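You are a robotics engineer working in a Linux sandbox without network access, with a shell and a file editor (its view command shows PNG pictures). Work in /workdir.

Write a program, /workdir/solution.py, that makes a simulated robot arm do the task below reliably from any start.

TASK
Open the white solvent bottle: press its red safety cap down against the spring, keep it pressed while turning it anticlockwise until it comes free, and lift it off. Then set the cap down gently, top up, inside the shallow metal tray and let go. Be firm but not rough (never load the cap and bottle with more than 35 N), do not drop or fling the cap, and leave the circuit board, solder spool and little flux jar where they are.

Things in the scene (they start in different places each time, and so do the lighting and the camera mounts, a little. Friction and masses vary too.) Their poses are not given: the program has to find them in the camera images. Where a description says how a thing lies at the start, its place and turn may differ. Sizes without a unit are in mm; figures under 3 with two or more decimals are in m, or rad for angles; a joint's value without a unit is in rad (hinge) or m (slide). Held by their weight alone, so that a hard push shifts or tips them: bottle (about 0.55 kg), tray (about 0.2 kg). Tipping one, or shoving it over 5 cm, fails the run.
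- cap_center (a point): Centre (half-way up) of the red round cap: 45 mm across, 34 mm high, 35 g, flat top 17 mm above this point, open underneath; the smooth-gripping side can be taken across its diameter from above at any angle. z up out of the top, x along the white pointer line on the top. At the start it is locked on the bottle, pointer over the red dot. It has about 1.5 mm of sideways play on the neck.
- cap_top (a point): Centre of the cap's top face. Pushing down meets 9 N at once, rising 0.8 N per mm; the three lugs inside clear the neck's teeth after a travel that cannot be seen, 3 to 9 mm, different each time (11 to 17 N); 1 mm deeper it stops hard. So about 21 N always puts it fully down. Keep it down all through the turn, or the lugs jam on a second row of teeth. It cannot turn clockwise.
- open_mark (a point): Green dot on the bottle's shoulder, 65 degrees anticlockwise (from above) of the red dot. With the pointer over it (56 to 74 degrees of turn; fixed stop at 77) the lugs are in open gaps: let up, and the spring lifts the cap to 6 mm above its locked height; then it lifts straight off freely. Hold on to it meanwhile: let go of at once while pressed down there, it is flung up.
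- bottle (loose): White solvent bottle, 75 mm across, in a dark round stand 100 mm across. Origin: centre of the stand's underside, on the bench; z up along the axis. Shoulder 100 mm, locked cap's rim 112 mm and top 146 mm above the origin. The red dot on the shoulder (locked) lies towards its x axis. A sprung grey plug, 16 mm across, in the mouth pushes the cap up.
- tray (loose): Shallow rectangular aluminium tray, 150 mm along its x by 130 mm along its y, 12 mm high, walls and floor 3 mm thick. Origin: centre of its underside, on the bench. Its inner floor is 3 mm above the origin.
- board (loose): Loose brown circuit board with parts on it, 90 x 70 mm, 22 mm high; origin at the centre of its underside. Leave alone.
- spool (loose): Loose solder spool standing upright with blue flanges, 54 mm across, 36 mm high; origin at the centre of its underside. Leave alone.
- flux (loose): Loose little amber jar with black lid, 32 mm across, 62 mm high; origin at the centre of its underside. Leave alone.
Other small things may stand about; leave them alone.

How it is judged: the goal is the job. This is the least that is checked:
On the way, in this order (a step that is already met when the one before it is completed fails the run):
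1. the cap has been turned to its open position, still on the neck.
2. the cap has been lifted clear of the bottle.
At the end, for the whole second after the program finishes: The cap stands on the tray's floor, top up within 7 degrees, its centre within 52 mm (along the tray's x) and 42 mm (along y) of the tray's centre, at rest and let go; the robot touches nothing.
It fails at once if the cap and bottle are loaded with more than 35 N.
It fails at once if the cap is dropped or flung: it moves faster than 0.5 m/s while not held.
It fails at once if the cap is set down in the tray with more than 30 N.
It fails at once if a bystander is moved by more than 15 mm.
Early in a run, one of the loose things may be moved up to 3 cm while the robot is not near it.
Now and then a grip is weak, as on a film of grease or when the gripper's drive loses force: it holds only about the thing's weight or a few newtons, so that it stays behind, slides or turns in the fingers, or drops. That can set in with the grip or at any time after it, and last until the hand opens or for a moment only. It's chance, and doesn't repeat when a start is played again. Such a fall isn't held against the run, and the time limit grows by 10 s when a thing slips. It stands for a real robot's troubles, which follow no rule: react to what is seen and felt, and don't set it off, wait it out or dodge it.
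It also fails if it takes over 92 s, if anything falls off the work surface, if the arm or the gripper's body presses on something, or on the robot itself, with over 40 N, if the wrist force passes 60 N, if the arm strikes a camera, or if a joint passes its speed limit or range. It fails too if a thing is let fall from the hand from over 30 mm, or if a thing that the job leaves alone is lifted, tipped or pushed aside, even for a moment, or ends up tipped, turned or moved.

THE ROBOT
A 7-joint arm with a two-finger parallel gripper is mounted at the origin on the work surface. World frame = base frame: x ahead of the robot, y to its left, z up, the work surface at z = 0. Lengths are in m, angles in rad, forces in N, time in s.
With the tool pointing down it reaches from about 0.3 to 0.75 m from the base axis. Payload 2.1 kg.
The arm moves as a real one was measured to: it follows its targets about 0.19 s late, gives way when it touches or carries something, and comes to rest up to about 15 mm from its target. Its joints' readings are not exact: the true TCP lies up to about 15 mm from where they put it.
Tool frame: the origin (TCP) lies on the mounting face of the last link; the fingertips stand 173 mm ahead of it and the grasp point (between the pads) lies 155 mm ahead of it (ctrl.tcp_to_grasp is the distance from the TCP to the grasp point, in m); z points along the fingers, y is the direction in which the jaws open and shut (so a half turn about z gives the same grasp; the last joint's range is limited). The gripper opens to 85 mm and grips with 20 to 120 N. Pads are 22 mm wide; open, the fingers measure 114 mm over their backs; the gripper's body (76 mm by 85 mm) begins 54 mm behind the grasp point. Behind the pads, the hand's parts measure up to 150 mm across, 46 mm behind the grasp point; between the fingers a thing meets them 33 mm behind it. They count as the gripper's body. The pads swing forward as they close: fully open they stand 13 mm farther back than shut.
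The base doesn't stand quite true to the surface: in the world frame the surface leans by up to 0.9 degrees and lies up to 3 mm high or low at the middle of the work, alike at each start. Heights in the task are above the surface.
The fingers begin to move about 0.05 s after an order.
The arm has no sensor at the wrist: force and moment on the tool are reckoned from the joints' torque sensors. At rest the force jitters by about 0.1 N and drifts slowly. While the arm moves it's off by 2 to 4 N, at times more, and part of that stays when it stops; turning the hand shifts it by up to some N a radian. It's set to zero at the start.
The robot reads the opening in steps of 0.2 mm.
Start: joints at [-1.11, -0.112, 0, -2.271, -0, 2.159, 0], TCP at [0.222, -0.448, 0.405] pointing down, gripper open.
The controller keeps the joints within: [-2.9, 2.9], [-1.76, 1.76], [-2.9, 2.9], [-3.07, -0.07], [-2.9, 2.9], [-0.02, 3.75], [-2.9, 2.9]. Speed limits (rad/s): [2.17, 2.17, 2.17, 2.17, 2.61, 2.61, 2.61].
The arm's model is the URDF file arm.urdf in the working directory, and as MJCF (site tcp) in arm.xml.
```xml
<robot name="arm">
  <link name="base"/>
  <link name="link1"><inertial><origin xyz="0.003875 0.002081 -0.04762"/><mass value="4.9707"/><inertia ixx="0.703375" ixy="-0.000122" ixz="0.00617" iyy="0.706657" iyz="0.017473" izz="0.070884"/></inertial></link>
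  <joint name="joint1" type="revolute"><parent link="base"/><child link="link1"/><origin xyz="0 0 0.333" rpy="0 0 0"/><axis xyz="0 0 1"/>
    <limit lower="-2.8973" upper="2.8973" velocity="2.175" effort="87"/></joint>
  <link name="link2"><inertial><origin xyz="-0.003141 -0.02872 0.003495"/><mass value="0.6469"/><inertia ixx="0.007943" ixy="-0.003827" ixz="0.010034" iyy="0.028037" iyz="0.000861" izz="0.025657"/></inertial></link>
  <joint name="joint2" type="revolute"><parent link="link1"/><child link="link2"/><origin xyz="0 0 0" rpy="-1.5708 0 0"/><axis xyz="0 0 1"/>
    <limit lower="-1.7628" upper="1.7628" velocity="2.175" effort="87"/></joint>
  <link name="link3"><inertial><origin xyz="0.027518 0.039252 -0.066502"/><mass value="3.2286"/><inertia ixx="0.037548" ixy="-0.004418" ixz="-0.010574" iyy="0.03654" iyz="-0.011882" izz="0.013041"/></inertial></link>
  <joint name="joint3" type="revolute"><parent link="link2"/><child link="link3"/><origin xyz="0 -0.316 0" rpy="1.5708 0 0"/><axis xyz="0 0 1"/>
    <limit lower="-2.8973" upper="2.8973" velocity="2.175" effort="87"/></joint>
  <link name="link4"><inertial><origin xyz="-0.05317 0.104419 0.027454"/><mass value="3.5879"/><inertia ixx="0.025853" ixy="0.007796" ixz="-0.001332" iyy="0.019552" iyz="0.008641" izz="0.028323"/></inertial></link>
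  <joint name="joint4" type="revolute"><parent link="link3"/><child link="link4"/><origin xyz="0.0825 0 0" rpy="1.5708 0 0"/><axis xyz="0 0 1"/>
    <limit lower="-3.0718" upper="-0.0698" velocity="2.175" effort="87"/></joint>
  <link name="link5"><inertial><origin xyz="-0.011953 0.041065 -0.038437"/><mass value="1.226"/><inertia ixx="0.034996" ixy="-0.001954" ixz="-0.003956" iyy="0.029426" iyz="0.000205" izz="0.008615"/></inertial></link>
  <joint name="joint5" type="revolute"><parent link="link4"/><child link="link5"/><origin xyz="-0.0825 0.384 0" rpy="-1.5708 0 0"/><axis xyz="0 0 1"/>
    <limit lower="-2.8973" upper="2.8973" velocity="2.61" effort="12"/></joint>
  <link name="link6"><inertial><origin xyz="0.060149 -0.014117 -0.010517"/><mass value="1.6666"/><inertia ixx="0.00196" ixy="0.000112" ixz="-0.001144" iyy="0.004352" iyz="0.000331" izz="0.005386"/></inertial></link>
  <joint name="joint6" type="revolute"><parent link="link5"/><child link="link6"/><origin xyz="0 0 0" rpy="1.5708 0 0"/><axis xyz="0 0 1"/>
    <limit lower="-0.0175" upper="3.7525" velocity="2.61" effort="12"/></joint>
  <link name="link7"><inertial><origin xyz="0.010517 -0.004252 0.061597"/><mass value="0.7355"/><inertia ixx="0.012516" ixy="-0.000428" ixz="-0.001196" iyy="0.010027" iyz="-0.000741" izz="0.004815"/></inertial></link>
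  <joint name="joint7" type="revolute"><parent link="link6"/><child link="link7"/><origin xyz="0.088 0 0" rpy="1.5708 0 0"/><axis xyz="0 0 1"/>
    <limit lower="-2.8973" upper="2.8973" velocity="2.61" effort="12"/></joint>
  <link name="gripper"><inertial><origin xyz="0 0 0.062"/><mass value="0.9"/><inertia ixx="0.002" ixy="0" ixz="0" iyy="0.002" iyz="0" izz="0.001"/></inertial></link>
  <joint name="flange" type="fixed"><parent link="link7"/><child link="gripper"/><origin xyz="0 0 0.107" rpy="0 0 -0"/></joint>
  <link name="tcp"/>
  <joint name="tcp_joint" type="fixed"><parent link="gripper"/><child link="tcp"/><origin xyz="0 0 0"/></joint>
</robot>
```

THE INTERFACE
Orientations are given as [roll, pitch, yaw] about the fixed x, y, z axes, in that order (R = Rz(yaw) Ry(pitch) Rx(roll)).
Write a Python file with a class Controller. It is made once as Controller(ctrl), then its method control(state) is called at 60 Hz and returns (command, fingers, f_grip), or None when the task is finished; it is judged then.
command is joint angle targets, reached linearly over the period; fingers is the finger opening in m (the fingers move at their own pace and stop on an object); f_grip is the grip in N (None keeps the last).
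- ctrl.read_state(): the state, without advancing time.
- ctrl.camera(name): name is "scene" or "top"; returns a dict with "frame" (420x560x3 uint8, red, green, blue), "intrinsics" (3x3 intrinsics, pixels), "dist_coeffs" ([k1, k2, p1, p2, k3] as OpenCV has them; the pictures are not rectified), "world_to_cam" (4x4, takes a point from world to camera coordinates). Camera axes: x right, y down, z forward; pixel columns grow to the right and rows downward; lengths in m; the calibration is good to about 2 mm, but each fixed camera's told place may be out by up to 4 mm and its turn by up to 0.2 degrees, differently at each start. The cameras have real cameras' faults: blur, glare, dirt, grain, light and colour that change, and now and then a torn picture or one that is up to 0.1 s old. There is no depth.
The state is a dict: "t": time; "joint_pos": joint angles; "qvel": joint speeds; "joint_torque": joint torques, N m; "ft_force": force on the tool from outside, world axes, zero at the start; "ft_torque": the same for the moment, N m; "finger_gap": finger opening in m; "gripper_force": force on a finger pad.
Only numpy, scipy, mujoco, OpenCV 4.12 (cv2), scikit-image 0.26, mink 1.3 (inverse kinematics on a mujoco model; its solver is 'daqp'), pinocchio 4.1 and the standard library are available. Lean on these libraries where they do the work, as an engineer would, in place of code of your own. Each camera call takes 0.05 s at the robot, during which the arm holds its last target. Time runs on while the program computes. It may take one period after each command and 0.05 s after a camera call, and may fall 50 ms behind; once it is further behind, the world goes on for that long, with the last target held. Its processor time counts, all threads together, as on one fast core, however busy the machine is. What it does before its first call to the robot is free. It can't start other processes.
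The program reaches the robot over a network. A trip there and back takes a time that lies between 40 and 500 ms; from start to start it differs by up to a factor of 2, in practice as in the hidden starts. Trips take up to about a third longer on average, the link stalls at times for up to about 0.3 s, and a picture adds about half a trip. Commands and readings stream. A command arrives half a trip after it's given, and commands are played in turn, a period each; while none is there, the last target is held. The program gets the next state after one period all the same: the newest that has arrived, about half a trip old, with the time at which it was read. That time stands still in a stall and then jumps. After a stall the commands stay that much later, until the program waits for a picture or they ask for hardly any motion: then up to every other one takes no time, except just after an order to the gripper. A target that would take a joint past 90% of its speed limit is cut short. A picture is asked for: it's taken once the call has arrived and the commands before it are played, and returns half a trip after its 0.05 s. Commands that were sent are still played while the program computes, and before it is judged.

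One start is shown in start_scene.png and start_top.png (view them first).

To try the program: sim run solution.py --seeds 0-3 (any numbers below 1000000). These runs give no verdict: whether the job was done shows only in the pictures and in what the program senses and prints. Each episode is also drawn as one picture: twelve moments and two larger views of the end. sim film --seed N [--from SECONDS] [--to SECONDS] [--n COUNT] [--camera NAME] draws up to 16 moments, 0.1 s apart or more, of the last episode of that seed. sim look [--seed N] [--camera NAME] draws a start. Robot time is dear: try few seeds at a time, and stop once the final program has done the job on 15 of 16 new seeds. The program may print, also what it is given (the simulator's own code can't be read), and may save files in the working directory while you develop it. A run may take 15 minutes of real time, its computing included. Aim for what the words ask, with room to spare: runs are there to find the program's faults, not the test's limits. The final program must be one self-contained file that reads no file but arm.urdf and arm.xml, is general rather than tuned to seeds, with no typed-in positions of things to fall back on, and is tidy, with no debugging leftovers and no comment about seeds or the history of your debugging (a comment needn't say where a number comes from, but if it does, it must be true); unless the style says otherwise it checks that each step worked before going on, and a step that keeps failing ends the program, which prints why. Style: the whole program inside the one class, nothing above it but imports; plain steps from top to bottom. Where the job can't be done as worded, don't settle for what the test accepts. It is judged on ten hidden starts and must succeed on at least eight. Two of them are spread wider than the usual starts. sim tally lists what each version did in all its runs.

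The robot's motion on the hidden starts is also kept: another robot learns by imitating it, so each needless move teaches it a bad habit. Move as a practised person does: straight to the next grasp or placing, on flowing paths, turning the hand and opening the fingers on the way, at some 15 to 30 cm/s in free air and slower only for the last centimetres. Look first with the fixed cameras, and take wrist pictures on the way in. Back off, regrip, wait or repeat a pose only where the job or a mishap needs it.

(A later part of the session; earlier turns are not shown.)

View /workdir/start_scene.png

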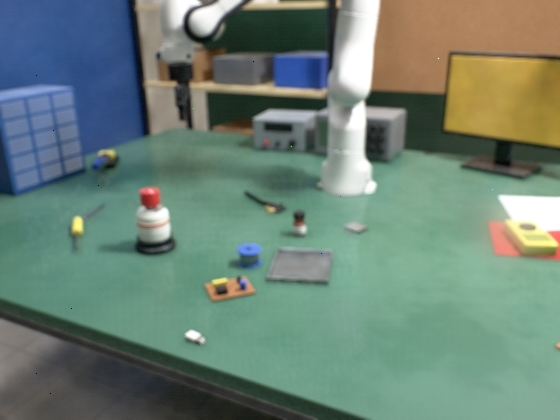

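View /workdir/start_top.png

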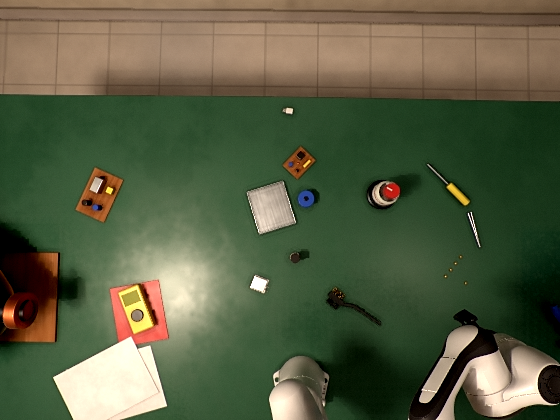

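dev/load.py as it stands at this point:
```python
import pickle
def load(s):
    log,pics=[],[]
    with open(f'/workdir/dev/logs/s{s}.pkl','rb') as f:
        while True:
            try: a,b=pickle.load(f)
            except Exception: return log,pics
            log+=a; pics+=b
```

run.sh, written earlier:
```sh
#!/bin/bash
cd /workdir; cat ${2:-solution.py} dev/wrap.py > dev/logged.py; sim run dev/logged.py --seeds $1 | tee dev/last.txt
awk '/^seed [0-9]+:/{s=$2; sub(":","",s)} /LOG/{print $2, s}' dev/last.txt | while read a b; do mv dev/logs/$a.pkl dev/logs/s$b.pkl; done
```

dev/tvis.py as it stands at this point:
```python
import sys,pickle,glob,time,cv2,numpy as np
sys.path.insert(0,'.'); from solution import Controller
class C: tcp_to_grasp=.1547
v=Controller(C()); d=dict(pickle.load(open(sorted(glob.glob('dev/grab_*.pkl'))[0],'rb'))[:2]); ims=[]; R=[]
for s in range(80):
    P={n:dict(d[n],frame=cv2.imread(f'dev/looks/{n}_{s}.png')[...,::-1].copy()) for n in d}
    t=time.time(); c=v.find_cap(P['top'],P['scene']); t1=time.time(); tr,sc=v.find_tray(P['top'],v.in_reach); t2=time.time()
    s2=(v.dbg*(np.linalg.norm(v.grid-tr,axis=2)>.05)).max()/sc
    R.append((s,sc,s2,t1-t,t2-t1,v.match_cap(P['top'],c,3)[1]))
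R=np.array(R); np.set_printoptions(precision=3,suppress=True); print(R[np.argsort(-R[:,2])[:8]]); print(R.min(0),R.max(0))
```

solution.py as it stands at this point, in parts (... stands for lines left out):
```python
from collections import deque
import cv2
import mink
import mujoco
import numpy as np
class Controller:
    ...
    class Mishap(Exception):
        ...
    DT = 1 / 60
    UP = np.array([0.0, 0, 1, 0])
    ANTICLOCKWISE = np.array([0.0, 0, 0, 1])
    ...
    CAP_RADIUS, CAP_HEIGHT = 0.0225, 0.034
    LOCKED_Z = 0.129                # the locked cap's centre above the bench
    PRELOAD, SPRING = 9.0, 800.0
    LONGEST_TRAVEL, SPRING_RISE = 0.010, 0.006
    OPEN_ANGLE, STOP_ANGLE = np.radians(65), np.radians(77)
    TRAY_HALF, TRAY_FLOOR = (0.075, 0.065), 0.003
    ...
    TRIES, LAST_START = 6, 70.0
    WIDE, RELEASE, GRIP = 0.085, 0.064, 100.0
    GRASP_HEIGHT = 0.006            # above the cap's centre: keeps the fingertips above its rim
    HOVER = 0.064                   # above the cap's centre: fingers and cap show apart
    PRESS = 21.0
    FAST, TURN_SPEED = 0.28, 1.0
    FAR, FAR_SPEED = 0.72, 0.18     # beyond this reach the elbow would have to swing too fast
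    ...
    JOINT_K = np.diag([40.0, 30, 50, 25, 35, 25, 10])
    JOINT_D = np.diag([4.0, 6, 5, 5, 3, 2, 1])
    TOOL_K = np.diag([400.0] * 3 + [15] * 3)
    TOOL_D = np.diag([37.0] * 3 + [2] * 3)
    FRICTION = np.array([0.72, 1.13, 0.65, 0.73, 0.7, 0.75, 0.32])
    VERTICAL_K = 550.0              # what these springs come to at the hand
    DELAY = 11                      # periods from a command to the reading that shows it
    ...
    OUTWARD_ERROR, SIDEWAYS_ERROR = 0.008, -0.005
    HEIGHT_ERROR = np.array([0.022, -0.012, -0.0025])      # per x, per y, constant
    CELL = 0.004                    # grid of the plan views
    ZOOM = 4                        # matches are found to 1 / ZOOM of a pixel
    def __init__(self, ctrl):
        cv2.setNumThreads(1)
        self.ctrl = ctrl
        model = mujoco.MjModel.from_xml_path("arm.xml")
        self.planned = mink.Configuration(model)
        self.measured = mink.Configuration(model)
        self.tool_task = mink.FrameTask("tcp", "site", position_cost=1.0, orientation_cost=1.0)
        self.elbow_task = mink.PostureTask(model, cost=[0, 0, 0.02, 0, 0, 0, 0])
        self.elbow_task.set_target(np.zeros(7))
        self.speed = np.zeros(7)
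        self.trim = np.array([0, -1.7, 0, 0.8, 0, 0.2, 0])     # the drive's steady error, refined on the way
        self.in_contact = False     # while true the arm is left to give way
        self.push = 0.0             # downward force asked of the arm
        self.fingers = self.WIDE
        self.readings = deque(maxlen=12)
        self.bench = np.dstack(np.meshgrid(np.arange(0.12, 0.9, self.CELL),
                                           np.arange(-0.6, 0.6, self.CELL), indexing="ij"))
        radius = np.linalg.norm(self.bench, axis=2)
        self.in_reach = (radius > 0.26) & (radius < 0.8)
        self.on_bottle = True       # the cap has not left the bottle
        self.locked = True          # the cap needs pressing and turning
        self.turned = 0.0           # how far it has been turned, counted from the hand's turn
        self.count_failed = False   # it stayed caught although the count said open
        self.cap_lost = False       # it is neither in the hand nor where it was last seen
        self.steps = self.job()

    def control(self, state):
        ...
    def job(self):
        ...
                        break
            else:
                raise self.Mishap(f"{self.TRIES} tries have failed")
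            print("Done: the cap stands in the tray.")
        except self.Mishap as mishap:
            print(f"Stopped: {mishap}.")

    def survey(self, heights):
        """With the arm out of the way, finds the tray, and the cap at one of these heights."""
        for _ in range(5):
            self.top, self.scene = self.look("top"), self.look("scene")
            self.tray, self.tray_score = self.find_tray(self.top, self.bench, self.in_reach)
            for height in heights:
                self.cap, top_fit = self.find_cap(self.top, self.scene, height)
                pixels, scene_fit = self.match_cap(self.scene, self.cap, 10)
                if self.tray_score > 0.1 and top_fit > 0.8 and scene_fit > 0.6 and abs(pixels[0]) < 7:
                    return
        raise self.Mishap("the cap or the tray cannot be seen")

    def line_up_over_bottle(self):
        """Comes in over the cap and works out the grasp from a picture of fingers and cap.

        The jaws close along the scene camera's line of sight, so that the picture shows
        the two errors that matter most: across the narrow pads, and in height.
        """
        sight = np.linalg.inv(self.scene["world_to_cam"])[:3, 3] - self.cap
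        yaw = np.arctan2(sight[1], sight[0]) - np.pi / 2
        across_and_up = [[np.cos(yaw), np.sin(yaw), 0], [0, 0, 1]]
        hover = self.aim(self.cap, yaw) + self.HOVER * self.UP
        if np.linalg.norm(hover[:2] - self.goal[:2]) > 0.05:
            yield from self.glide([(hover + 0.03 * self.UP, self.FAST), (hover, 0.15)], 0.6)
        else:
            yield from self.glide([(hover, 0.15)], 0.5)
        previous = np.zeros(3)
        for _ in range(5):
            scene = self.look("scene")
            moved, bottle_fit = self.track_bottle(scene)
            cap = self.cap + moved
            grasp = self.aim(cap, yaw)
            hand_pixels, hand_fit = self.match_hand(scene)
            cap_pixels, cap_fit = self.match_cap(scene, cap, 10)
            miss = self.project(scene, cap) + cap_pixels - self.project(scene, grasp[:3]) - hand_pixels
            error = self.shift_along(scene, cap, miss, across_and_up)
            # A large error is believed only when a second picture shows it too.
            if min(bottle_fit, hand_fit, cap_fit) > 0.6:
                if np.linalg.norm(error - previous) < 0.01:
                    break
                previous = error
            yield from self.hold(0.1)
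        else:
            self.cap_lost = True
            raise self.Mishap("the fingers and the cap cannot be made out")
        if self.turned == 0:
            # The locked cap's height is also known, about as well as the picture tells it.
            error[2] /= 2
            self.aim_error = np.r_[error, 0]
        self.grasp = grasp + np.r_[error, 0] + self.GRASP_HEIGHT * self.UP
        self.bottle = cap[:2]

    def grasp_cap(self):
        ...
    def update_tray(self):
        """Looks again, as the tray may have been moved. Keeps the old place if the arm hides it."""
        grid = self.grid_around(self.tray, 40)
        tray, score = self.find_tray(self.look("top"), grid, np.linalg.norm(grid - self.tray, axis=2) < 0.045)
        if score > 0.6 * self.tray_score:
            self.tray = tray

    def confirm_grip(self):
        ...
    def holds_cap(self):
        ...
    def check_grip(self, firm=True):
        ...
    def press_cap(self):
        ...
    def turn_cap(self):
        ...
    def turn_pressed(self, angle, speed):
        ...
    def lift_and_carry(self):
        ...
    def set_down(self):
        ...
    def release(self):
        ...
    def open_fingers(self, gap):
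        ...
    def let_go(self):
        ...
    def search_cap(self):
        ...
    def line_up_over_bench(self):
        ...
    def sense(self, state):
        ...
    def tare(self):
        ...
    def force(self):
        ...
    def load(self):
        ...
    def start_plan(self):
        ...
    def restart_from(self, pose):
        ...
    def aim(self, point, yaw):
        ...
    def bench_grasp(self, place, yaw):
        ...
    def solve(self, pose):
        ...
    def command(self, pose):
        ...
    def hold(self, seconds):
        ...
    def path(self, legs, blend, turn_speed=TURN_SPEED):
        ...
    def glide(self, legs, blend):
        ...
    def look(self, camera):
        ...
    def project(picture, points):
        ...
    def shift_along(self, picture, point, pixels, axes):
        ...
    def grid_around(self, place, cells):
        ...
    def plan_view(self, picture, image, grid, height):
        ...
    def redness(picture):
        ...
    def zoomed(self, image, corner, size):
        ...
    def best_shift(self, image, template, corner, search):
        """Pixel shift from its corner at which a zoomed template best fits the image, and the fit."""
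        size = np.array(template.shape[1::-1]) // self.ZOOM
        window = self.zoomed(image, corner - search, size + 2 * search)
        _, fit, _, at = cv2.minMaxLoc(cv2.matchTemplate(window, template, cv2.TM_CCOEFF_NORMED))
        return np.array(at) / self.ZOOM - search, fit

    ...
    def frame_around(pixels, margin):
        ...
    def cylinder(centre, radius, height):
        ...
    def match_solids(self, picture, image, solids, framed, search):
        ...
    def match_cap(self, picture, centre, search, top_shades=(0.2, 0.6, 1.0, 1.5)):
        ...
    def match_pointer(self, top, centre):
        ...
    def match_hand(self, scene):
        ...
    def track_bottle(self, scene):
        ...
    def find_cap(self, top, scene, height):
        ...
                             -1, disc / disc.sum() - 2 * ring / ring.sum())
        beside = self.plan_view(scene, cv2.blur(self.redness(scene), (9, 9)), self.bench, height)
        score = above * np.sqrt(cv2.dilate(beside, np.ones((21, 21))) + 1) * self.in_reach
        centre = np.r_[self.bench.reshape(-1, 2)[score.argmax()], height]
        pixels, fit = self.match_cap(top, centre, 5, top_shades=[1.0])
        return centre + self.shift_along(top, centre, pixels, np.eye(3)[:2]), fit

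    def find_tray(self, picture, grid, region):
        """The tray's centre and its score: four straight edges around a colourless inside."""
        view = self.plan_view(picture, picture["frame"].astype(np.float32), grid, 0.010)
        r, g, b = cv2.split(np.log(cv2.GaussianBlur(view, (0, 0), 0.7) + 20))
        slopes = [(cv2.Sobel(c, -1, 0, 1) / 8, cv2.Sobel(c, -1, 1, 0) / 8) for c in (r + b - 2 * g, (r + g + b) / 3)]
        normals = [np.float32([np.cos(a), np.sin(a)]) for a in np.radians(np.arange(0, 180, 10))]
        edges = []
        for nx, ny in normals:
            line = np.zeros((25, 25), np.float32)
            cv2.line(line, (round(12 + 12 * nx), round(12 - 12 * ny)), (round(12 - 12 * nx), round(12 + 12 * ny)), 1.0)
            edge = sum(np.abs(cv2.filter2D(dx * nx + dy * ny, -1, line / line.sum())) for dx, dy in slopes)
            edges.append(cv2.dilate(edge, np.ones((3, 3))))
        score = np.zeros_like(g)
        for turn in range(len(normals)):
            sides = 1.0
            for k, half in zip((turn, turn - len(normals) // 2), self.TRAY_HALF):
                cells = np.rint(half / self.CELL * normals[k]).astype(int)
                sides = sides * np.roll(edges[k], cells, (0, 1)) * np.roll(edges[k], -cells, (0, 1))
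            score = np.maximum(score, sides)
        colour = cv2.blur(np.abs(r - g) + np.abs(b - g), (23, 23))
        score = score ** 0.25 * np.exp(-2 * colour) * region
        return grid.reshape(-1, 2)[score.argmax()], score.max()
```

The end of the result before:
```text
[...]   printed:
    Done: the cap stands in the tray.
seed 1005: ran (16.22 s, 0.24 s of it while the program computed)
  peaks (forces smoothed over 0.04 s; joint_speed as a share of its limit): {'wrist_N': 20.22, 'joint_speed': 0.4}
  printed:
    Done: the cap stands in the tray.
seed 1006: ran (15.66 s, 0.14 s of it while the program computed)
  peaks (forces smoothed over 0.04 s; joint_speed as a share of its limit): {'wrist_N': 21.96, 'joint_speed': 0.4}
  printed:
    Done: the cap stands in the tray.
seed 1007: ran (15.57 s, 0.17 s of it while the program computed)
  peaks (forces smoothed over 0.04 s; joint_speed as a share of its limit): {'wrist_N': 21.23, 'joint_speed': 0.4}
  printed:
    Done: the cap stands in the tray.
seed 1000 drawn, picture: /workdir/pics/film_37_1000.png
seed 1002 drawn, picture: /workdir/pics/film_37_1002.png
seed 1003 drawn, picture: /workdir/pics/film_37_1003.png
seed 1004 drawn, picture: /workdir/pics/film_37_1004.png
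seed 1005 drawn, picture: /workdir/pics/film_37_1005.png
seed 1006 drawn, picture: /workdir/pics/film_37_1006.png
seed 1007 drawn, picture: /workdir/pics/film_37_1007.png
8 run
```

```bash
cd /workdir; dev/run.sh 1001 >/dev/null; cat > dev/t12.py <<'E'
import sys,numpy as np,cv2
sys.path.insert(0,'.');sys.path.insert(0,'dev'); from solution import Controller; from load import load
class C: tcp_to_grasp=.1547
v=Controller(C()); log,pics=load(1001)
for k in range(0,len(pics)-1,2):
    t,s=pics[k][1],pics[k+1][1]; c,f=v.find_cap(t,s,.129); print(c,f,v.match_cap(s,c,10),v.find_tray(t,v.bench,v.in_reach))
    if k>8: break
cv2.imwrite('dev/v.png',cv2.resize(np.hstack([pics[0][1]['frame'],pics[1][1]['frame']])[...,::-1],None,fx=1.7,fy=1.7,interpolation=cv2.INTER_CUBIC))
E
python dev/t12.py
```

View /workdir/dev/v.png

```text
[0.53054051 0.10323058 0.129     ] 0.9687907099723816 (array([ 0.  , -1.75]), 0.9201082587242126) (array([ 0.224, -0.6  ]), np.float32(0.097077936))
[0.53054051 0.10323058 0.129     ] 0.941135048866272 (array([ 0.25, -1.75]), 0.9151217341423035) (array([ 0.24, -0.6 ]), np.float32(0.09215254))
[0.53054051 0.10323058 0.129     ] 0.9650084376335144 (array([ 0.  , -1.75]), 0.9228693246841431) (array([ 0.224, -0.6  ]), np.float32(0.09776646))
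[0.53054051 0.10323058 0.129     ] 0.9569955468177795 (array([ 0.  , -1.75]), 0.9167037010192871) (array([ 0.24, -0.6 ]), np.float32(0.09712821))
[0.53054051 0.10323058 0.129     ] 0.9436501860618591 (array([ 0.  , -1.75]), 0.9135804772377014) (array([ 0.24, -0.6 ]), np.float32(0.09235669))
```

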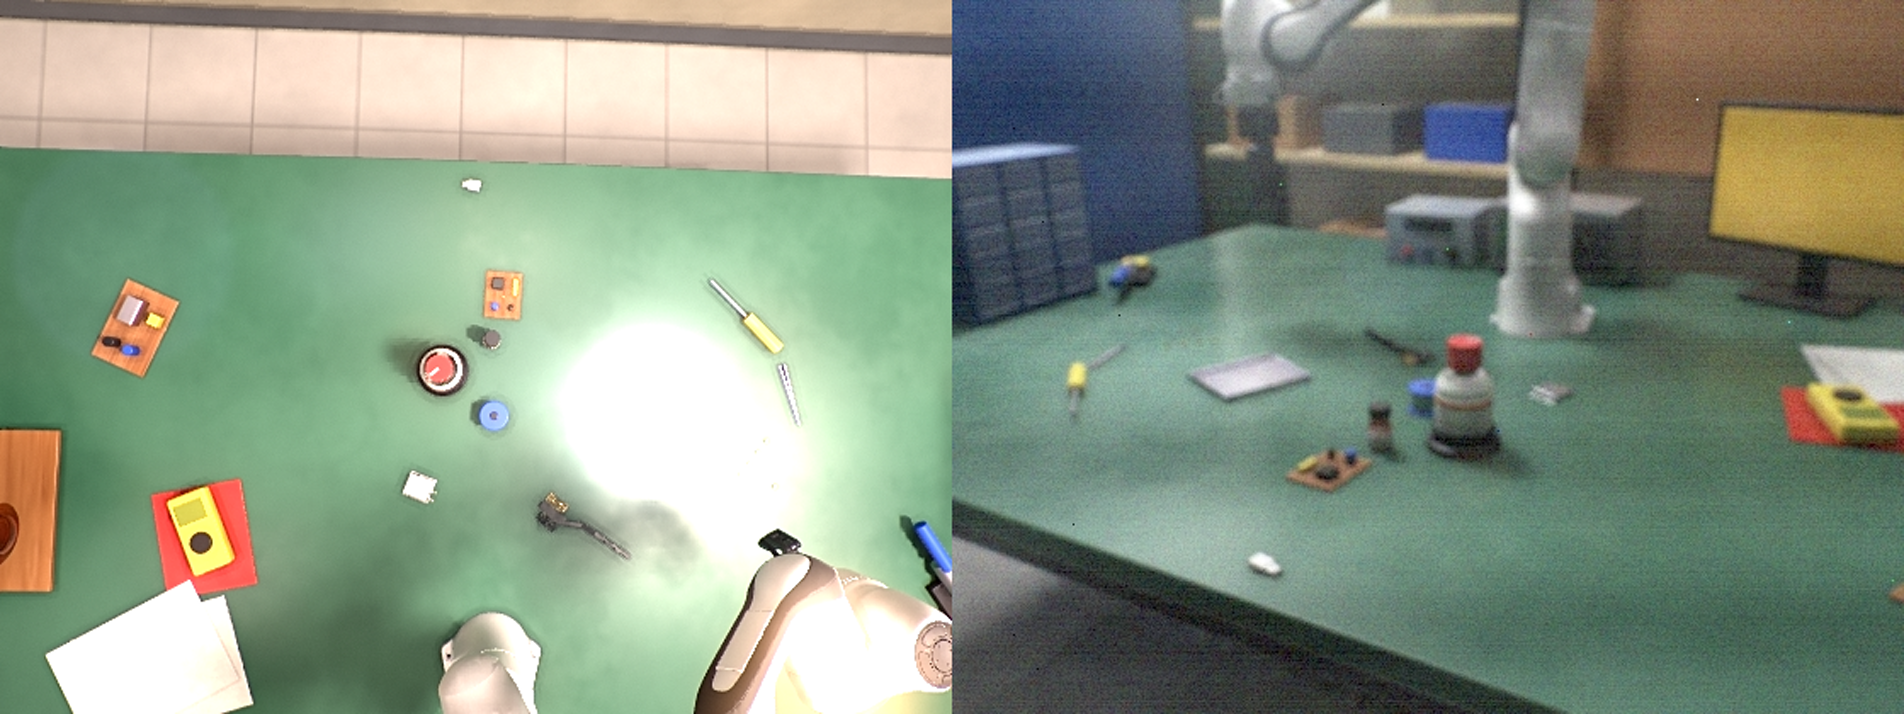

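```bash
cd /workdir; for s in $(seq 80 219); do for c in scene top; do f=$(sim look --seed $s --camera $c | sed 's/picture: //'); mv $f dev/looks/${c}_$s.png; done; done
cat > dev/t13.py <<'E'
import sys,pickle,glob,cv2,numpy as np
sys.path.insert(0,'.'); from solution import Controller
from multiprocessing import Pool
np.set_printoptions(precision=3,suppress=True,linewidth=170)
class C: tcp_to_grasp=.1547
class B(Controller):
    def old(self,picture,grid,signed):
        view = self.plan_view(picture, picture["frame"].astype(np.float32), grid, 0.008)
        r, g, b = cv2.split(np.log(cv2.GaussianBlur(view, (0, 0), 0.7) + 20))
        normals = [np.float32([np.cos(a), np.sin(a)]) for a in np.radians(np.arange(0, 180, 10))]
        colour = cv2.blur(np.abs(r - g) + np.abs(b - g), (23, 23)); score = np.zeros_like(g)
        if not signed:
          slopes = [(cv2.Sobel(c, -1, 0, 1) / 8, cv2.Sobel(c, -1, 1, 0) / 8) for c in (r + b - 2 * g, (r + g + b) / 3)]
          edges = []
          for nx, ny in normals:
            line = np.zeros((25, 25), np.float32)
            cv2.line(line, (round(12 + 12 * nx), round(12 - 12 * ny)), (round(12 - 12 * nx), round(12 + 12 * ny)), 1.0)
            edges.append(cv2.dilate(sum(np.abs(cv2.filter2D(dx * nx + dy * ny, -1, line / line.sum())) for dx, dy in slopes), np.ones((3, 3))))
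          for turn in range(18):
            sides = 1.0
            for k, half in zip((turn, turn - 9), self.TRAY_HALF):
                cells = np.rint(half / self.CELL * normals[k]).astype(int)
                sides = sides * np.roll(edges[k], cells, (0, 1)) * np.roll(edges[k], -cells, (0, 1))
            score = np.maximum(score, sides)
          return score ** 0.25 * np.exp(-2 * colour)
        grey=cv2.GaussianBlur(np.minimum(r+b-2*g,.2),(0,0),1.0); strips=[]
        for nx, ny in normals:
            line = np.zeros((25, 25), np.float32)
            cv2.line(line, (round(12 + 12 * nx), round(12 - 12 * ny)), (round(12 - 12 * nx), round(12 + 12 * ny)), 1.0)
            strips.append(cv2.filter2D(grey,-1,line/line.sum()))
        for turn in range(18):
            sides=1.0
            for k, half in zip((turn, turn - 9), self.TRAY_HALF):
                for sg in(1,-1):
                    i,o=(np.roll(strips[k],np.rint(sg*(half+d)/self.CELL*normals[k]).astype(int),(0,1)) for d in(-.012,.012))
                    sides=sides*np.maximum(i-o,0)
            score=np.maximum(score,sides)
        return score**.25*np.exp(-2*colour)
v=B(C()); d=dict(pickle.load(open(sorted(glob.glob('dev/grab_*.pkl'))[0],'rb'))[:2]); reg=v.in_reach&(abs(v.bench[...,1])<.5)&(v.bench[...,0]>.21)
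def one(s):
    P={n:dict(d[n],frame=cv2.imread(f'dev/looks/{n}_{s}.png')[...,::-1].copy()) for n in d}
    M=[v.old(P[n],v.bench,sg)*reg for n in('top','scene') for sg in(0,1)]; out=[s]
    t=v.bench.reshape(-1,2)[(M[0]+M[1]).argmax()]; far=np.linalg.norm(v.bench-t,axis=2)>.17
    for m in M: out+=[m[~far].max(),m[far].max()]
    c,f=v.find_cap(P['top'],P['scene'],.129)
    return out+[f,v.match_cap(P['scene'],c,45)[1]]
with Pool(4) as p: R=np.array(p.map(one,range(220)))
np.save('dev/R.npy',R)
for k,n in enumerate(('top edge','top grey','scene edge','scene grey')):
    print(n,'true',np.percentile(R[:,1+2*k],[0,1,3,10,50]),'false',np.percentile(R[:,2+2*k],[50,90,99,100]),'wrong',(R[:,1+2*k]<R[:,2+2*k]).sum())
print(R[np.argsort(R[:,1])[:8]]); print(R[np.argsort(R[:,7])[:8]]); print(np.sort(R[:,9])[:6],np.sort(R[:,10])[:6],R[np.argsort(R[:,10])[:3],0])
E
python dev/t13.py
```

```text
top edge true [0.247 0.252 0.276 0.312 0.424] false [0.047 0.063 0.084 0.095] wrong 0
top grey true [0.242 0.258 0.29  0.347 0.479] false [0.057 0.098 0.127 0.172] wrong 0
scene edge true [0.063 0.069 0.077 0.093 0.136] false [0.057 0.079 0.098 0.1  ] wrong 0
scene grey true [0.072 0.097 0.109 0.164 0.257] false [0.12  0.154 0.181 0.208] wrong 3
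[[ 78.      0.247   0.041   0.341   0.061   0.158   0.049   0.374   0.14    0.977   1.   ]
 [156.      0.247   0.044   0.366   0.062   0.11    0.036   0.267   0.08    0.946   1.   ]
 [ 37.      0.25    0.047   0.27    0.068   0.156   0.042   0.344   0.118   0.985   1.   ]
 [ 39.      0.258   0.036   0.304   0.048   0.213   0.046   0.355   0.123   0.942   0.881]
 [ 51.      0.259   0.046   0.338   0.052   0.088   0.049   0.196   0.129   0.98    1.   ]
 [ 11.      0.276   0.045   0.363   0.078   0.175   0.066   0.17    0.051   0.977   0.876]
 [118.      0.276   0.038   0.39    0.056   0.147   0.037   0.289   0.109   0.986   0.894]
 [ 72.      0.276   0.04    0.347   0.048   0.105   0.062   0.272   0.135   0.974   1.   ]]
[[128.      0.628   0.054   0.558   0.031   0.191   0.041   0.072   0.065   0.942   0.823]
 [ 81.      0.532   0.062   0.514   0.095   0.091   0.043   0.074   0.064   0.978   1.   ]
 [ 76.      0.321   0.058   0.262   0.066   0.1     0.059   0.097   0.13    0.98    1.   ]
 [203.      0.416   0.05    0.492   0.039   0.064   0.057   0.098   0.06    0.982   0.996]
 [ 95.      0.358   0.037   0.438   0.035   0.101   0.031   0.102   0.048   0.968   1.   ]
 [219.      0.44    0.043   0.474   0.061   0.071   0.031   0.103   0.064   0.975   0.869]
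 [192.      0.414   0.039   0.444   0.045   0.063   0.045   0.104   0.107   0.988   0.913]
 [208.      0.361   0.035   0.403   0.067   0.121   0.05    0.113   0.113   0.974   0.852]]
[0.929 0.932 0.932 0.938 0.94  0.941] [0.791 0.823 0.843 0.852 0.865 0.867] [ 83. 128.  56.]
```

```bash
cd /workdir; python - <<'E'
s=open('solution.py').read()
def rep(a,b):
    global s
    assert a in s,a
    s=s.replace(a,b)
a=s.index("    def survey("); b=s.index("    def line_up_over_bottle")
s=s[:a]+'''    def survey(self, heights):
        """With the arm out of the way, finds the cap at one of these heights, and the tray."""
        for _ in range(5):
            self.top, self.scene = self.look("top"), self.look("scene")
            for height in heights:
                self.cap, top_fit = self.find_cap(self.top, self.scene, height)
                self.scene_error, scene_fit = self.match_cap(self.scene, self.cap, 10)
                if top_fit > 0.8 and scene_fit > 0.6 and abs(self.scene_error[0]) < 7:
                    self.tray = self.find_tray(self.top, self.bench, self.in_reach)
                    if self.tray is not None:
                        return
        raise self.Mishap("the cap or the tray cannot be seen")

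'''+s[b:]
rep('''Keeps the old place if the arm hides it."""''','''Keeps the old place if it is hidden."""''')
rep('''        tray, score = self.find_tray(self.look("top"), grid, np.linalg.norm(grid - self.tray, axis=2) < 0.045)
        if score > 0.6 * self.tray_score:
''','''        tray = self.find_tray(self.look("top"), grid, np.linalg.norm(grid - self.tray, axis=2) < 0.05)
        if tray is not None:
''')
rep('''    def find_tray(self, picture, grid, region):
        """The tray's centre and its score''','''    def find_tray(self, top, grid, region):
        """The tray's centre, or None. Where glare or the arm hides it from above, the scene camera is used."""
        centre, score = self.match_tray(top, grid, region)
        if score > 0.18:
            return centre
        # Shifted so that it agrees with the top camera about where the cap is.
        scene = self.look("scene")
        intrinsics = np.array(scene["intrinsics"])
        intrinsics[:2, 2] += self.scene_error
        centre, score = self.match_tray(dict(scene, intrinsics=intrinsics), grid, region)
        return centre if score > 0.055 else None

    def match_tray(self, picture, grid, region):
        """The tray's likeliest centre and its score''')
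rep('''        self.in_reach = (radius > 0.26) & (radius < 0.8)
''','''        off_border = np.pad(np.ones(np.subtract(radius.shape, 44), bool), 22)
        self.in_reach = (radius > 0.26) & (radius < 0.8) & off_border
''')
rep('''        _, fit, _, at = cv2.minMaxLoc(cv2.matchTemplate(window, template, cv2.TM_CCOEFF_NORMED))
''','''        fits = cv2.matchTemplate(window, template, cv2.TM_CCOEFF_NORMED)
        contrast = cv2.matchTemplate(window, template, cv2.TM_CCOEFF)
        # In a flat patch the normalised fit means nothing.
        _, fit, _, at = cv2.minMaxLoc(fits * (contrast > 0.1 * np.abs(contrast).max()))
''')
open('solution.py','w').write(s)
E
cat > dev/t14.py <<'E'
import sys,numpy as np,cv2,pickle,glob
sys.path.insert(0,'.');sys.path.insert(0,'dev'); from solution import Controller; from load import load
np.set_printoptions(precision=2,suppress=True,linewidth=170)
class C: tcp_to_grasp=.1547
v=Controller(C())
for s in list(range(1,22))+[1001]:
    log,pics=load(s); t,sc=pics[0][1],pics[1][1]; c,f=v.find_cap(t,sc,.129); e,sf=v.match_cap(sc,c,10)
    K=sc['intrinsics'].copy(); K[:2,2]+=e; a,sa=v.match_tray(t,v.bench,v.in_reach); b,sb=v.match_tray(dict(sc,intrinsics=K),v.bench,v.in_reach)
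    print(s,a,'scene-top mm',(b-a)*1000,'%.2f %.2f  capfit %.2f'%(sa,sb,sf),'absent %.2f'%v.match_cap(pics[-1][1],c,10)[1])
d=dict(pickle.load(open(sorted(glob.glob('dev/grab_*.pkl'))[0],'rb'))[:2]); F=[]
for s in range(220):
    P={n:dict(d[n],frame=cv2.imread(f'dev/looks/{n}_{s}.png')[...,::-1].copy()) for n in d}
    F.append(v.match_cap(P['scene'],v.find_cap(P['top'],P['scene'],.129)[0],45)[1])
print(np.sort(F)[:8],max(F))
E
python dev/t14.py
```

```text
1 [0.61 0.26] scene-top mm [16. -4.] 0.29 0.16  capfit 0.93 absent 0.12
2 [ 0.6  -0.18] scene-top mm [0. 8.] 0.47 0.08  capfit 0.93 absent 0.00
3 [0.44 0.18] scene-top mm [12.  4.] 0.49 0.14  capfit 0.95 absent 0.18
4 [ 0.5  -0.09] scene-top mm [ 4. 12.] 0.48 0.12  capfit 0.93 absent 0.00
5 [0.56 0.14] scene-top mm [ 8. -8.] 0.36 0.17  capfit 0.91 absent 0.30
6 [ 0.59 -0.16] scene-top mm [-4. 12.] 0.40 0.14  capfit 0.93 absent 0.14
7 [0.49 0.26] scene-top mm [-8.  4.] 0.46 0.13  capfit 0.96 absent 0.00
8 [ 0.55 -0.21] scene-top mm [  0. -12.] 0.57 0.11  capfit 0.91 absent 0.00
9 [0.66 0.09] scene-top mm [-4. -8.] 0.37 0.15  capfit 0.90 absent 0.00
10 [ 0.5 -0.3] scene-top mm [ 0. -4.] 0.48 0.10  capfit 0.88 absent 0.00
11 [ 0.6  -0.15] scene-top mm [  0. -12.] 0.28 0.17  capfit 0.89 absent 0.08
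12 [0.44 0.29] scene-top mm [-8.  4.] 0.43 0.14  capfit 0.91 absent 0.04
13 [0.6  0.11] scene-top mm [-4. -8.] 0.40 0.15  capfit 0.92 absent 0.00
14 [0.64 0.27] scene-top mm [0. 4.] 0.47 0.18  capfit 0.94 absent 0.29
15 [ 0.5  -0.28] scene-top mm [-16. -12.] 0.43 0.09  capfit 0.92 absent 0.26
16 [0.47 0.28] scene-top mm [4. 0.] 0.35 0.09  capfit 0.87 absent 0.00
17 [ 0.45 -0.15] scene-top mm [-4. -4.] 0.48 0.10  capfit 0.92 absent 0.08
18 [0.62 0.16] scene-top mm [12. -4.] 0.28 0.09  capfit 0.88 absent 0.18
19 [0.56 0.27] scene-top mm [-4.  0.] 0.48 0.19  capfit 0.90 absent 0.00
20 [0.56 0.22] scene-top mm [0. 4.] 0.52 0.18  capfit 0.89 absent 0.26
21 [ 0.54 -0.2 ] scene-top mm [ 4. 12.] 0.32 0.08  capfit 0.94 absent 0.04
1001 [0.53 0.07] scene-top mm [ -64. -376.] 0.08 0.10  capfit 0.92 absent 0.91
[0.77 0.79 0.82 0.83 0.84 0.84 0.84 0.85] 0.9670780301094055
```

```bash
cd /workdir; sim run solution.py --seeds 1001; sim run solution.py --seeds 2000-2007 | grep -v -e drawn -e printed
```

```text
seed 1001: ran (16.47 s, 0.28 s of it while the program computed)
  peaks (forces smoothed over 0.04 s; joint_speed as a share of its limit): {'wrist_N': 22.09, 'joint_speed': 0.4}
  printed:
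    Done: the cap stands in the tray.
seed 1001 drawn, picture: /workdir/pics/film_39_1001.png
1 run
seed 2000: ran (14.92 s, 0.22 s of it while the program computed)
  peaks (forces smoothed over 0.04 s; joint_speed as a share of its limit): {'wrist_N': 20.54, 'joint_speed': 0.4}
    Done: the cap stands in the tray.
seed 2001: ran (15.23 s, 0.19 s of it while the program computed)
  peaks (forces smoothed over 0.04 s; joint_speed as a share of its limit): {'wrist_N': 20.21, 'joint_speed': 0.4}
    Done: the cap stands in the tray.
seed 2002: ran (16.16 s, 0.15 s of it while the program computed)
  peaks (forces smoothed over 0.04 s; joint_speed as a share of its limit): {'wrist_N': 22.91, 'joint_speed': 0.4}
    Done: the cap stands in the tray.
seed 2003: ran (15.87 s, 0.17 s of it while the program computed)
  peaks (forces smoothed over 0.04 s; joint_speed as a share of its limit): {'wrist_N': 22.72, 'joint_speed': 0.4}
    Done: the cap stands in the tray.
seed 2004: ran (14.77 s, 0.15 s of it while the program computed)
  peaks (forces smoothed over 0.04 s; joint_speed as a share of its limit): {'wrist_N': 19.16, 'joint_speed': 0.4}
    Done: the cap stands in the tray.
seed 2005: ran (16.89 s, 0.22 s of it while the program computed)
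  peaks (forces smoothed over 0.04 s; joint_speed as a share of its limit): {'wrist_N': 24.0, 'joint_speed': 0.5}
    Done: the cap stands in the tray.
seed 2006: ran (16.62 s, 0.19 s of it while the program computed)
  peaks (forces smoothed over 0.04 s; joint_speed as a share of its limit): {'wrist_N': 20.81, 'joint_speed': 0.4}
    Done: the cap stands in the tray.
seed 2007: ran (14.47 s, 0.24 s of it while the program computed)
  peaks (forces smoothed over 0.04 s; joint_speed as a share of its limit): {'wrist_N': 19.62, 'joint_speed': 0.4}
    Done: the cap stands in the tray.
8 run
```

```bash
cd /workdir; sim run solution.py --seeds 2008-2015 | grep -v -e drawn -e printed
python - <<'E'
import cv2,glob,numpy as np
ims=[]
for s in range(2000,2016):
    im=cv2.imread(glob.glob(f'pics/film_*_{s}.png')[0])
    a=cv2.resize(im[70:185,50:250],(400,230)); b=cv2.resize(im[675+140:675+370,700:1100],(400,230)); cv2.putText(a,str(s),(3,16),0,.6,(0,255,255),2)
    ims.append(np.vstack([a,b]))
cv2.imwrite('dev/v.png',np.vstack([np.hstack(ims[i*4:i*4+4]) for i in range(4)]))
E
```

View /workdir/dev/v.png

```text
seed 2008: ran (15.26 s, 0.17 s of it while the program computed)
  peaks (forces smoothed over 0.04 s; joint_speed as a share of its limit): {'wrist_N': 20.84, 'joint_speed': 0.4}
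    Done: the cap stands in the tray.
seed 2009: ran (16.28 s, 0.15 s of it while the program computed)
  peaks (forces smoothed over 0.04 s; joint_speed as a share of its limit): {'wrist_N': 20.84, 'joint_speed': 0.4}
    Done: the cap stands in the tray.
seed 2010: ran (15.42 s, 0.23 s of it while the program computed)
  peaks (forces smoothed over 0.04 s; joint_speed as a share of its limit): {'wrist_N': 21.03, 'joint_speed': 0.4}
    Done: the cap stands in the tray.
seed 2011: ran (16.31 s, 0.22 s of it while the program computed)
  peaks (forces smoothed over 0.04 s; joint_speed as a share of its limit): {'wrist_N': 20.51, 'joint_speed': 0.4}
    Done: the cap stands in the tray.
seed 2012: ran (17.65 s, 0.21 s of it while the program computed)
  peaks (forces smoothed over 0.04 s; joint_speed as a share of its limit): {'wrist_N': 22.7, 'joint_speed': 0.4}
    At 5.8 s: the grip is weak.
    Done: the cap stands in the tray.
seed 2013: ran (16.22 s, 0.17 s of it while the program computed)
  peaks (forces smoothed over 0.04 s; joint_speed as a share of its limit): {'wrist_N': 22.1, 'joint_speed': 0.41}
    Done: the cap stands in the tray.
seed 2014: ran (16.71 s, 0.21 s of it while the program computed)
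  peaks (forces smoothed over 0.04 s; joint_speed as a share of its limit): {'wrist_N': 21.74, 'joint_speed': 0.4}
    Done: the cap stands in the tray.
seed 2015: ran (15.21 s, 0.19 s of it while the program computed)
  peaks (forces smoothed over 0.04 s; joint_speed as a share of its limit): {'wrist_N': 20.12, 'joint_speed': 0.4}
    Done: the cap stands in the tray.
8 run
```

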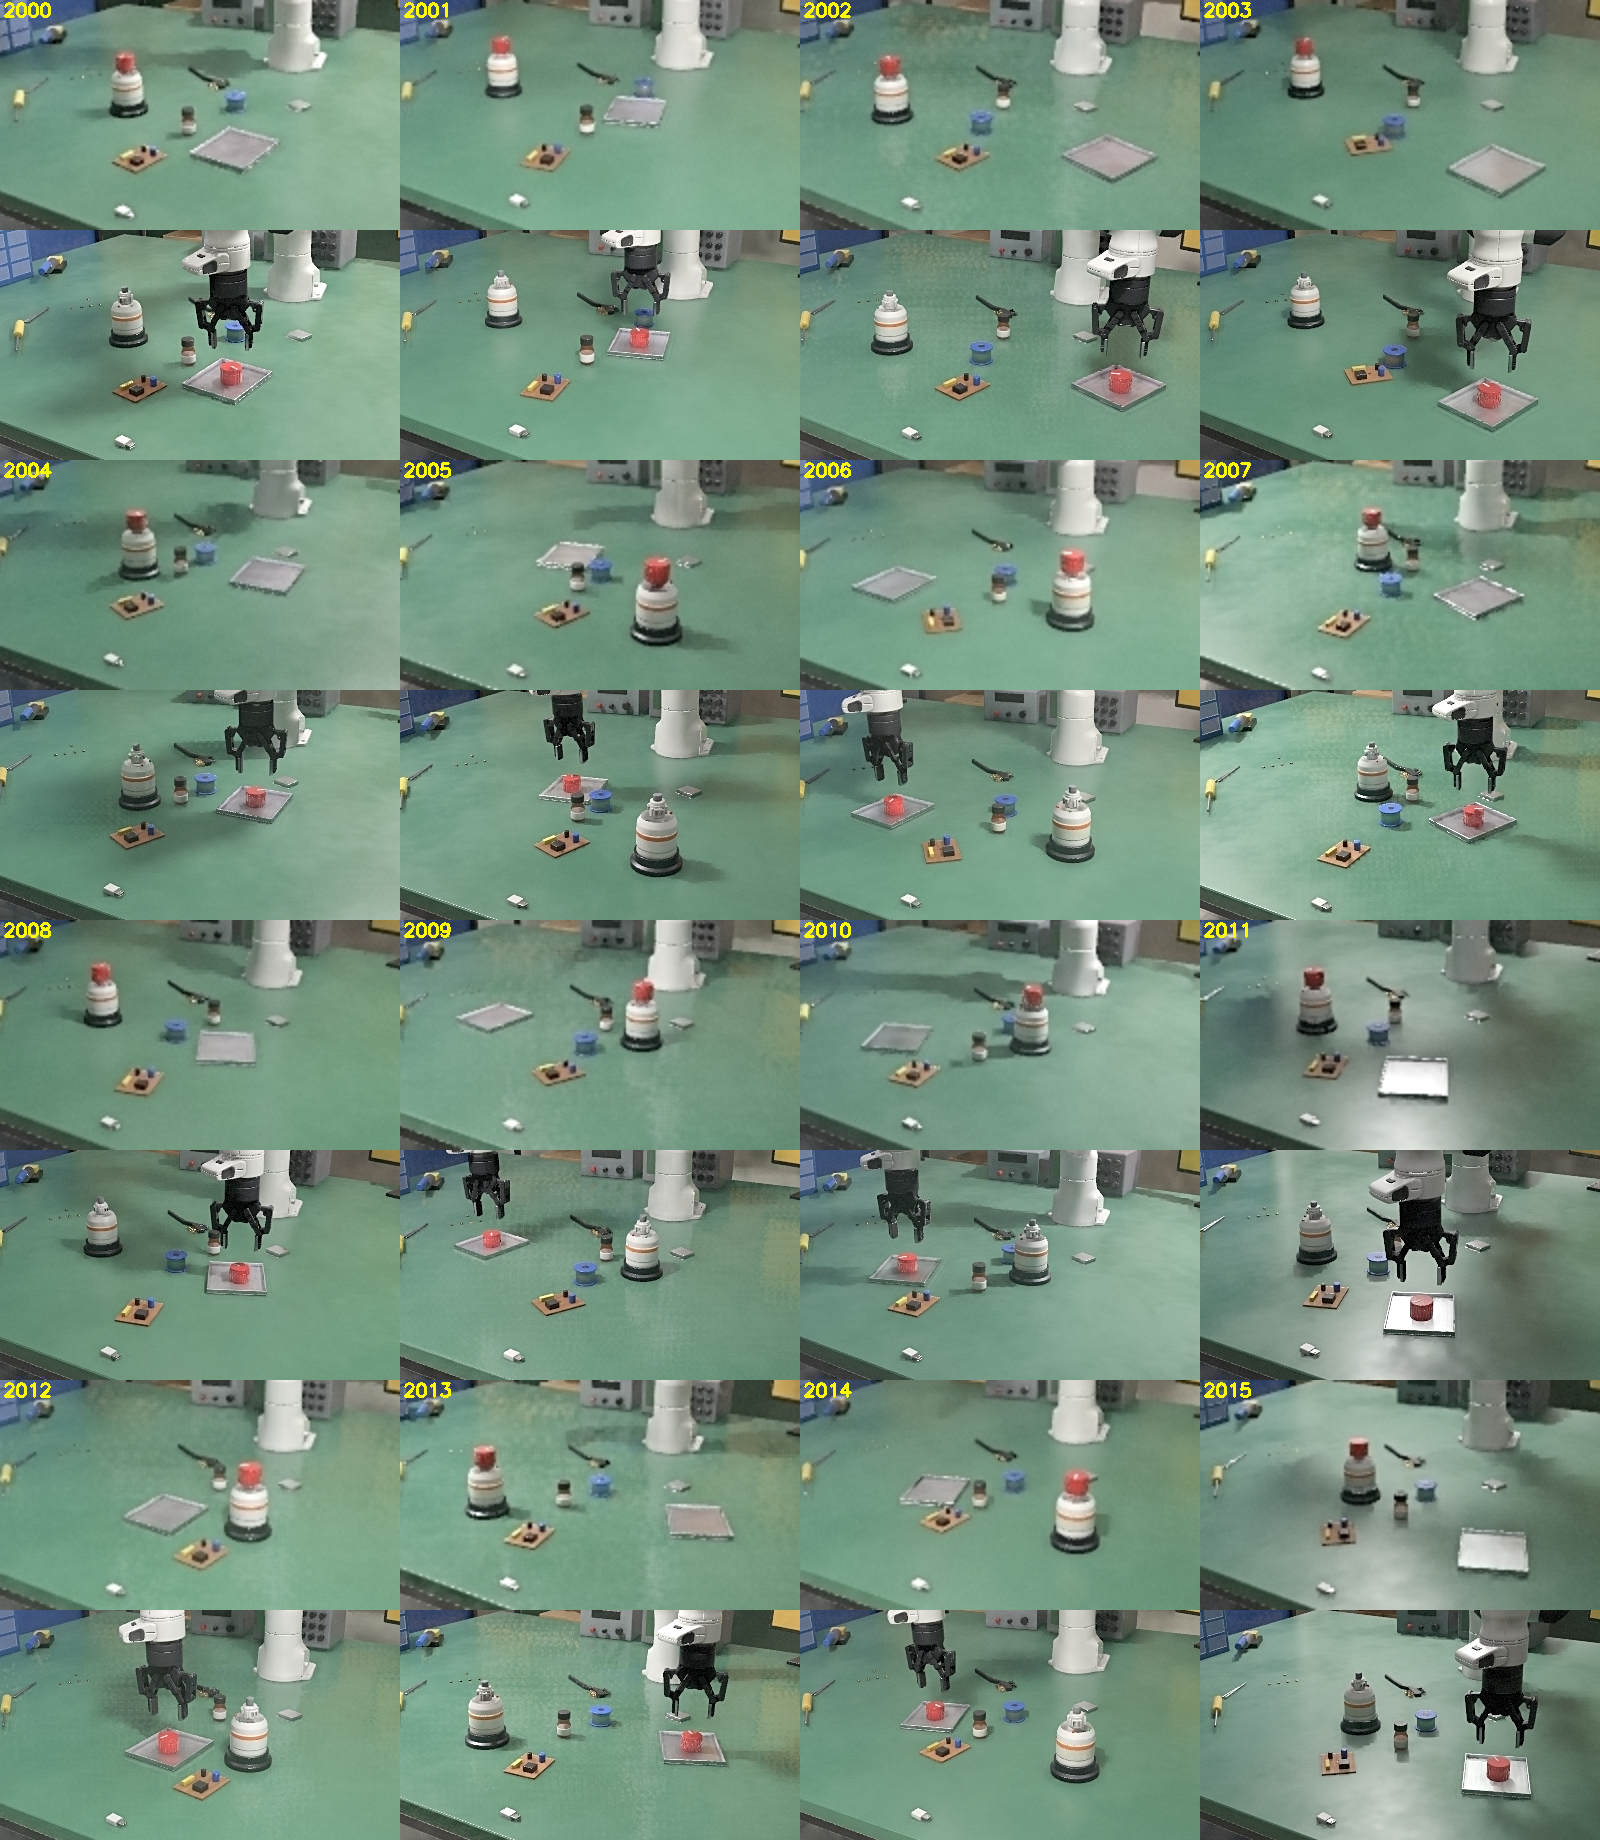

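```bash
cd /workdir; grep -n -i -e 'print(' -e seed -e 'open(' -e dbg -e '^[a-zA-Z]' solution.py; wc -l solution.py; sim tally
```

```text
1:from collections import deque
3:import cv2
4:import mink
5:import mujoco
6:import numpy as np
9:class Controller:
113:                    print(f"At {self.state['t']:.1f} s: {mishap}.")
125:            print("Done: the cap stands in the tray.")
127:            print(f"Stopped: {mishap}.")
652 solution.py
versions 1-4: 7 runs
version 5, dev/logged.py: 4 runs, on seeds 2-5; peak wrist force 26 N, highest fall 1 mm, largest shift of a thing to be left alone 0 mm
version 6, dev/logged.py: 2 runs, on seeds 5-6; peak wrist force 26 N, highest fall 0 mm, largest shift of a thing to be left alone 0 mm
version 7, dev/logged.py: 8 runs, on seeds 7-14; peak wrist force 28 N, highest fall 0 mm, largest shift of a thing to be left alone 0 mm
version 8, dev/logged.py: 3 runs, on seeds 15-17; peak wrist force 22 N, highest fall 96 mm, largest shift of a thing to be left alone 0 mm
version 9, dev/logged.py: 1 runs, on seeds 18; peak wrist force 22 N, highest fall 0 mm, largest shift of a thing to be left alone 0 mm
version 10, dev/logged.py: 1 runs, on seeds 19; peak wrist force 20 N, highest fall 0 mm, largest shift of a thing to be left alone 0 mm
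version 11, dev/logged.py: 1 runs, on seeds 20; peak wrist force 20 N, highest fall 0 mm, largest shift of a thing to be left alone 0 mm
version 12, dev/logged.py: 1 runs, on seeds 21; peak wrist force 20 N, highest fall 1 mm, largest shift of a thing to be left alone 0 mm
version 13, dev/logged.py: 1 runs, on seeds 18; peak wrist force 24 N, highest fall 0 mm, largest shift of a thing to be left alone 0 mm
version 14, solution.py: 8 runs, on seeds 1000-1007; peak wrist force 22 N, highest fall 0 mm, largest shift of a thing to be left alone 0 mm
version 15, dev/logged.py: 1 runs, on seeds 1001; peak wrist force 0 N, highest fall 0 mm, largest shift of a thing to be left alone 0 mm
version 16, solution.py as it stands: 17 runs, on seeds 1001,2000-2015; peak wrist force 24 N, highest fall 0 mm, largest shift of a thing to be left alone 0 mm
```

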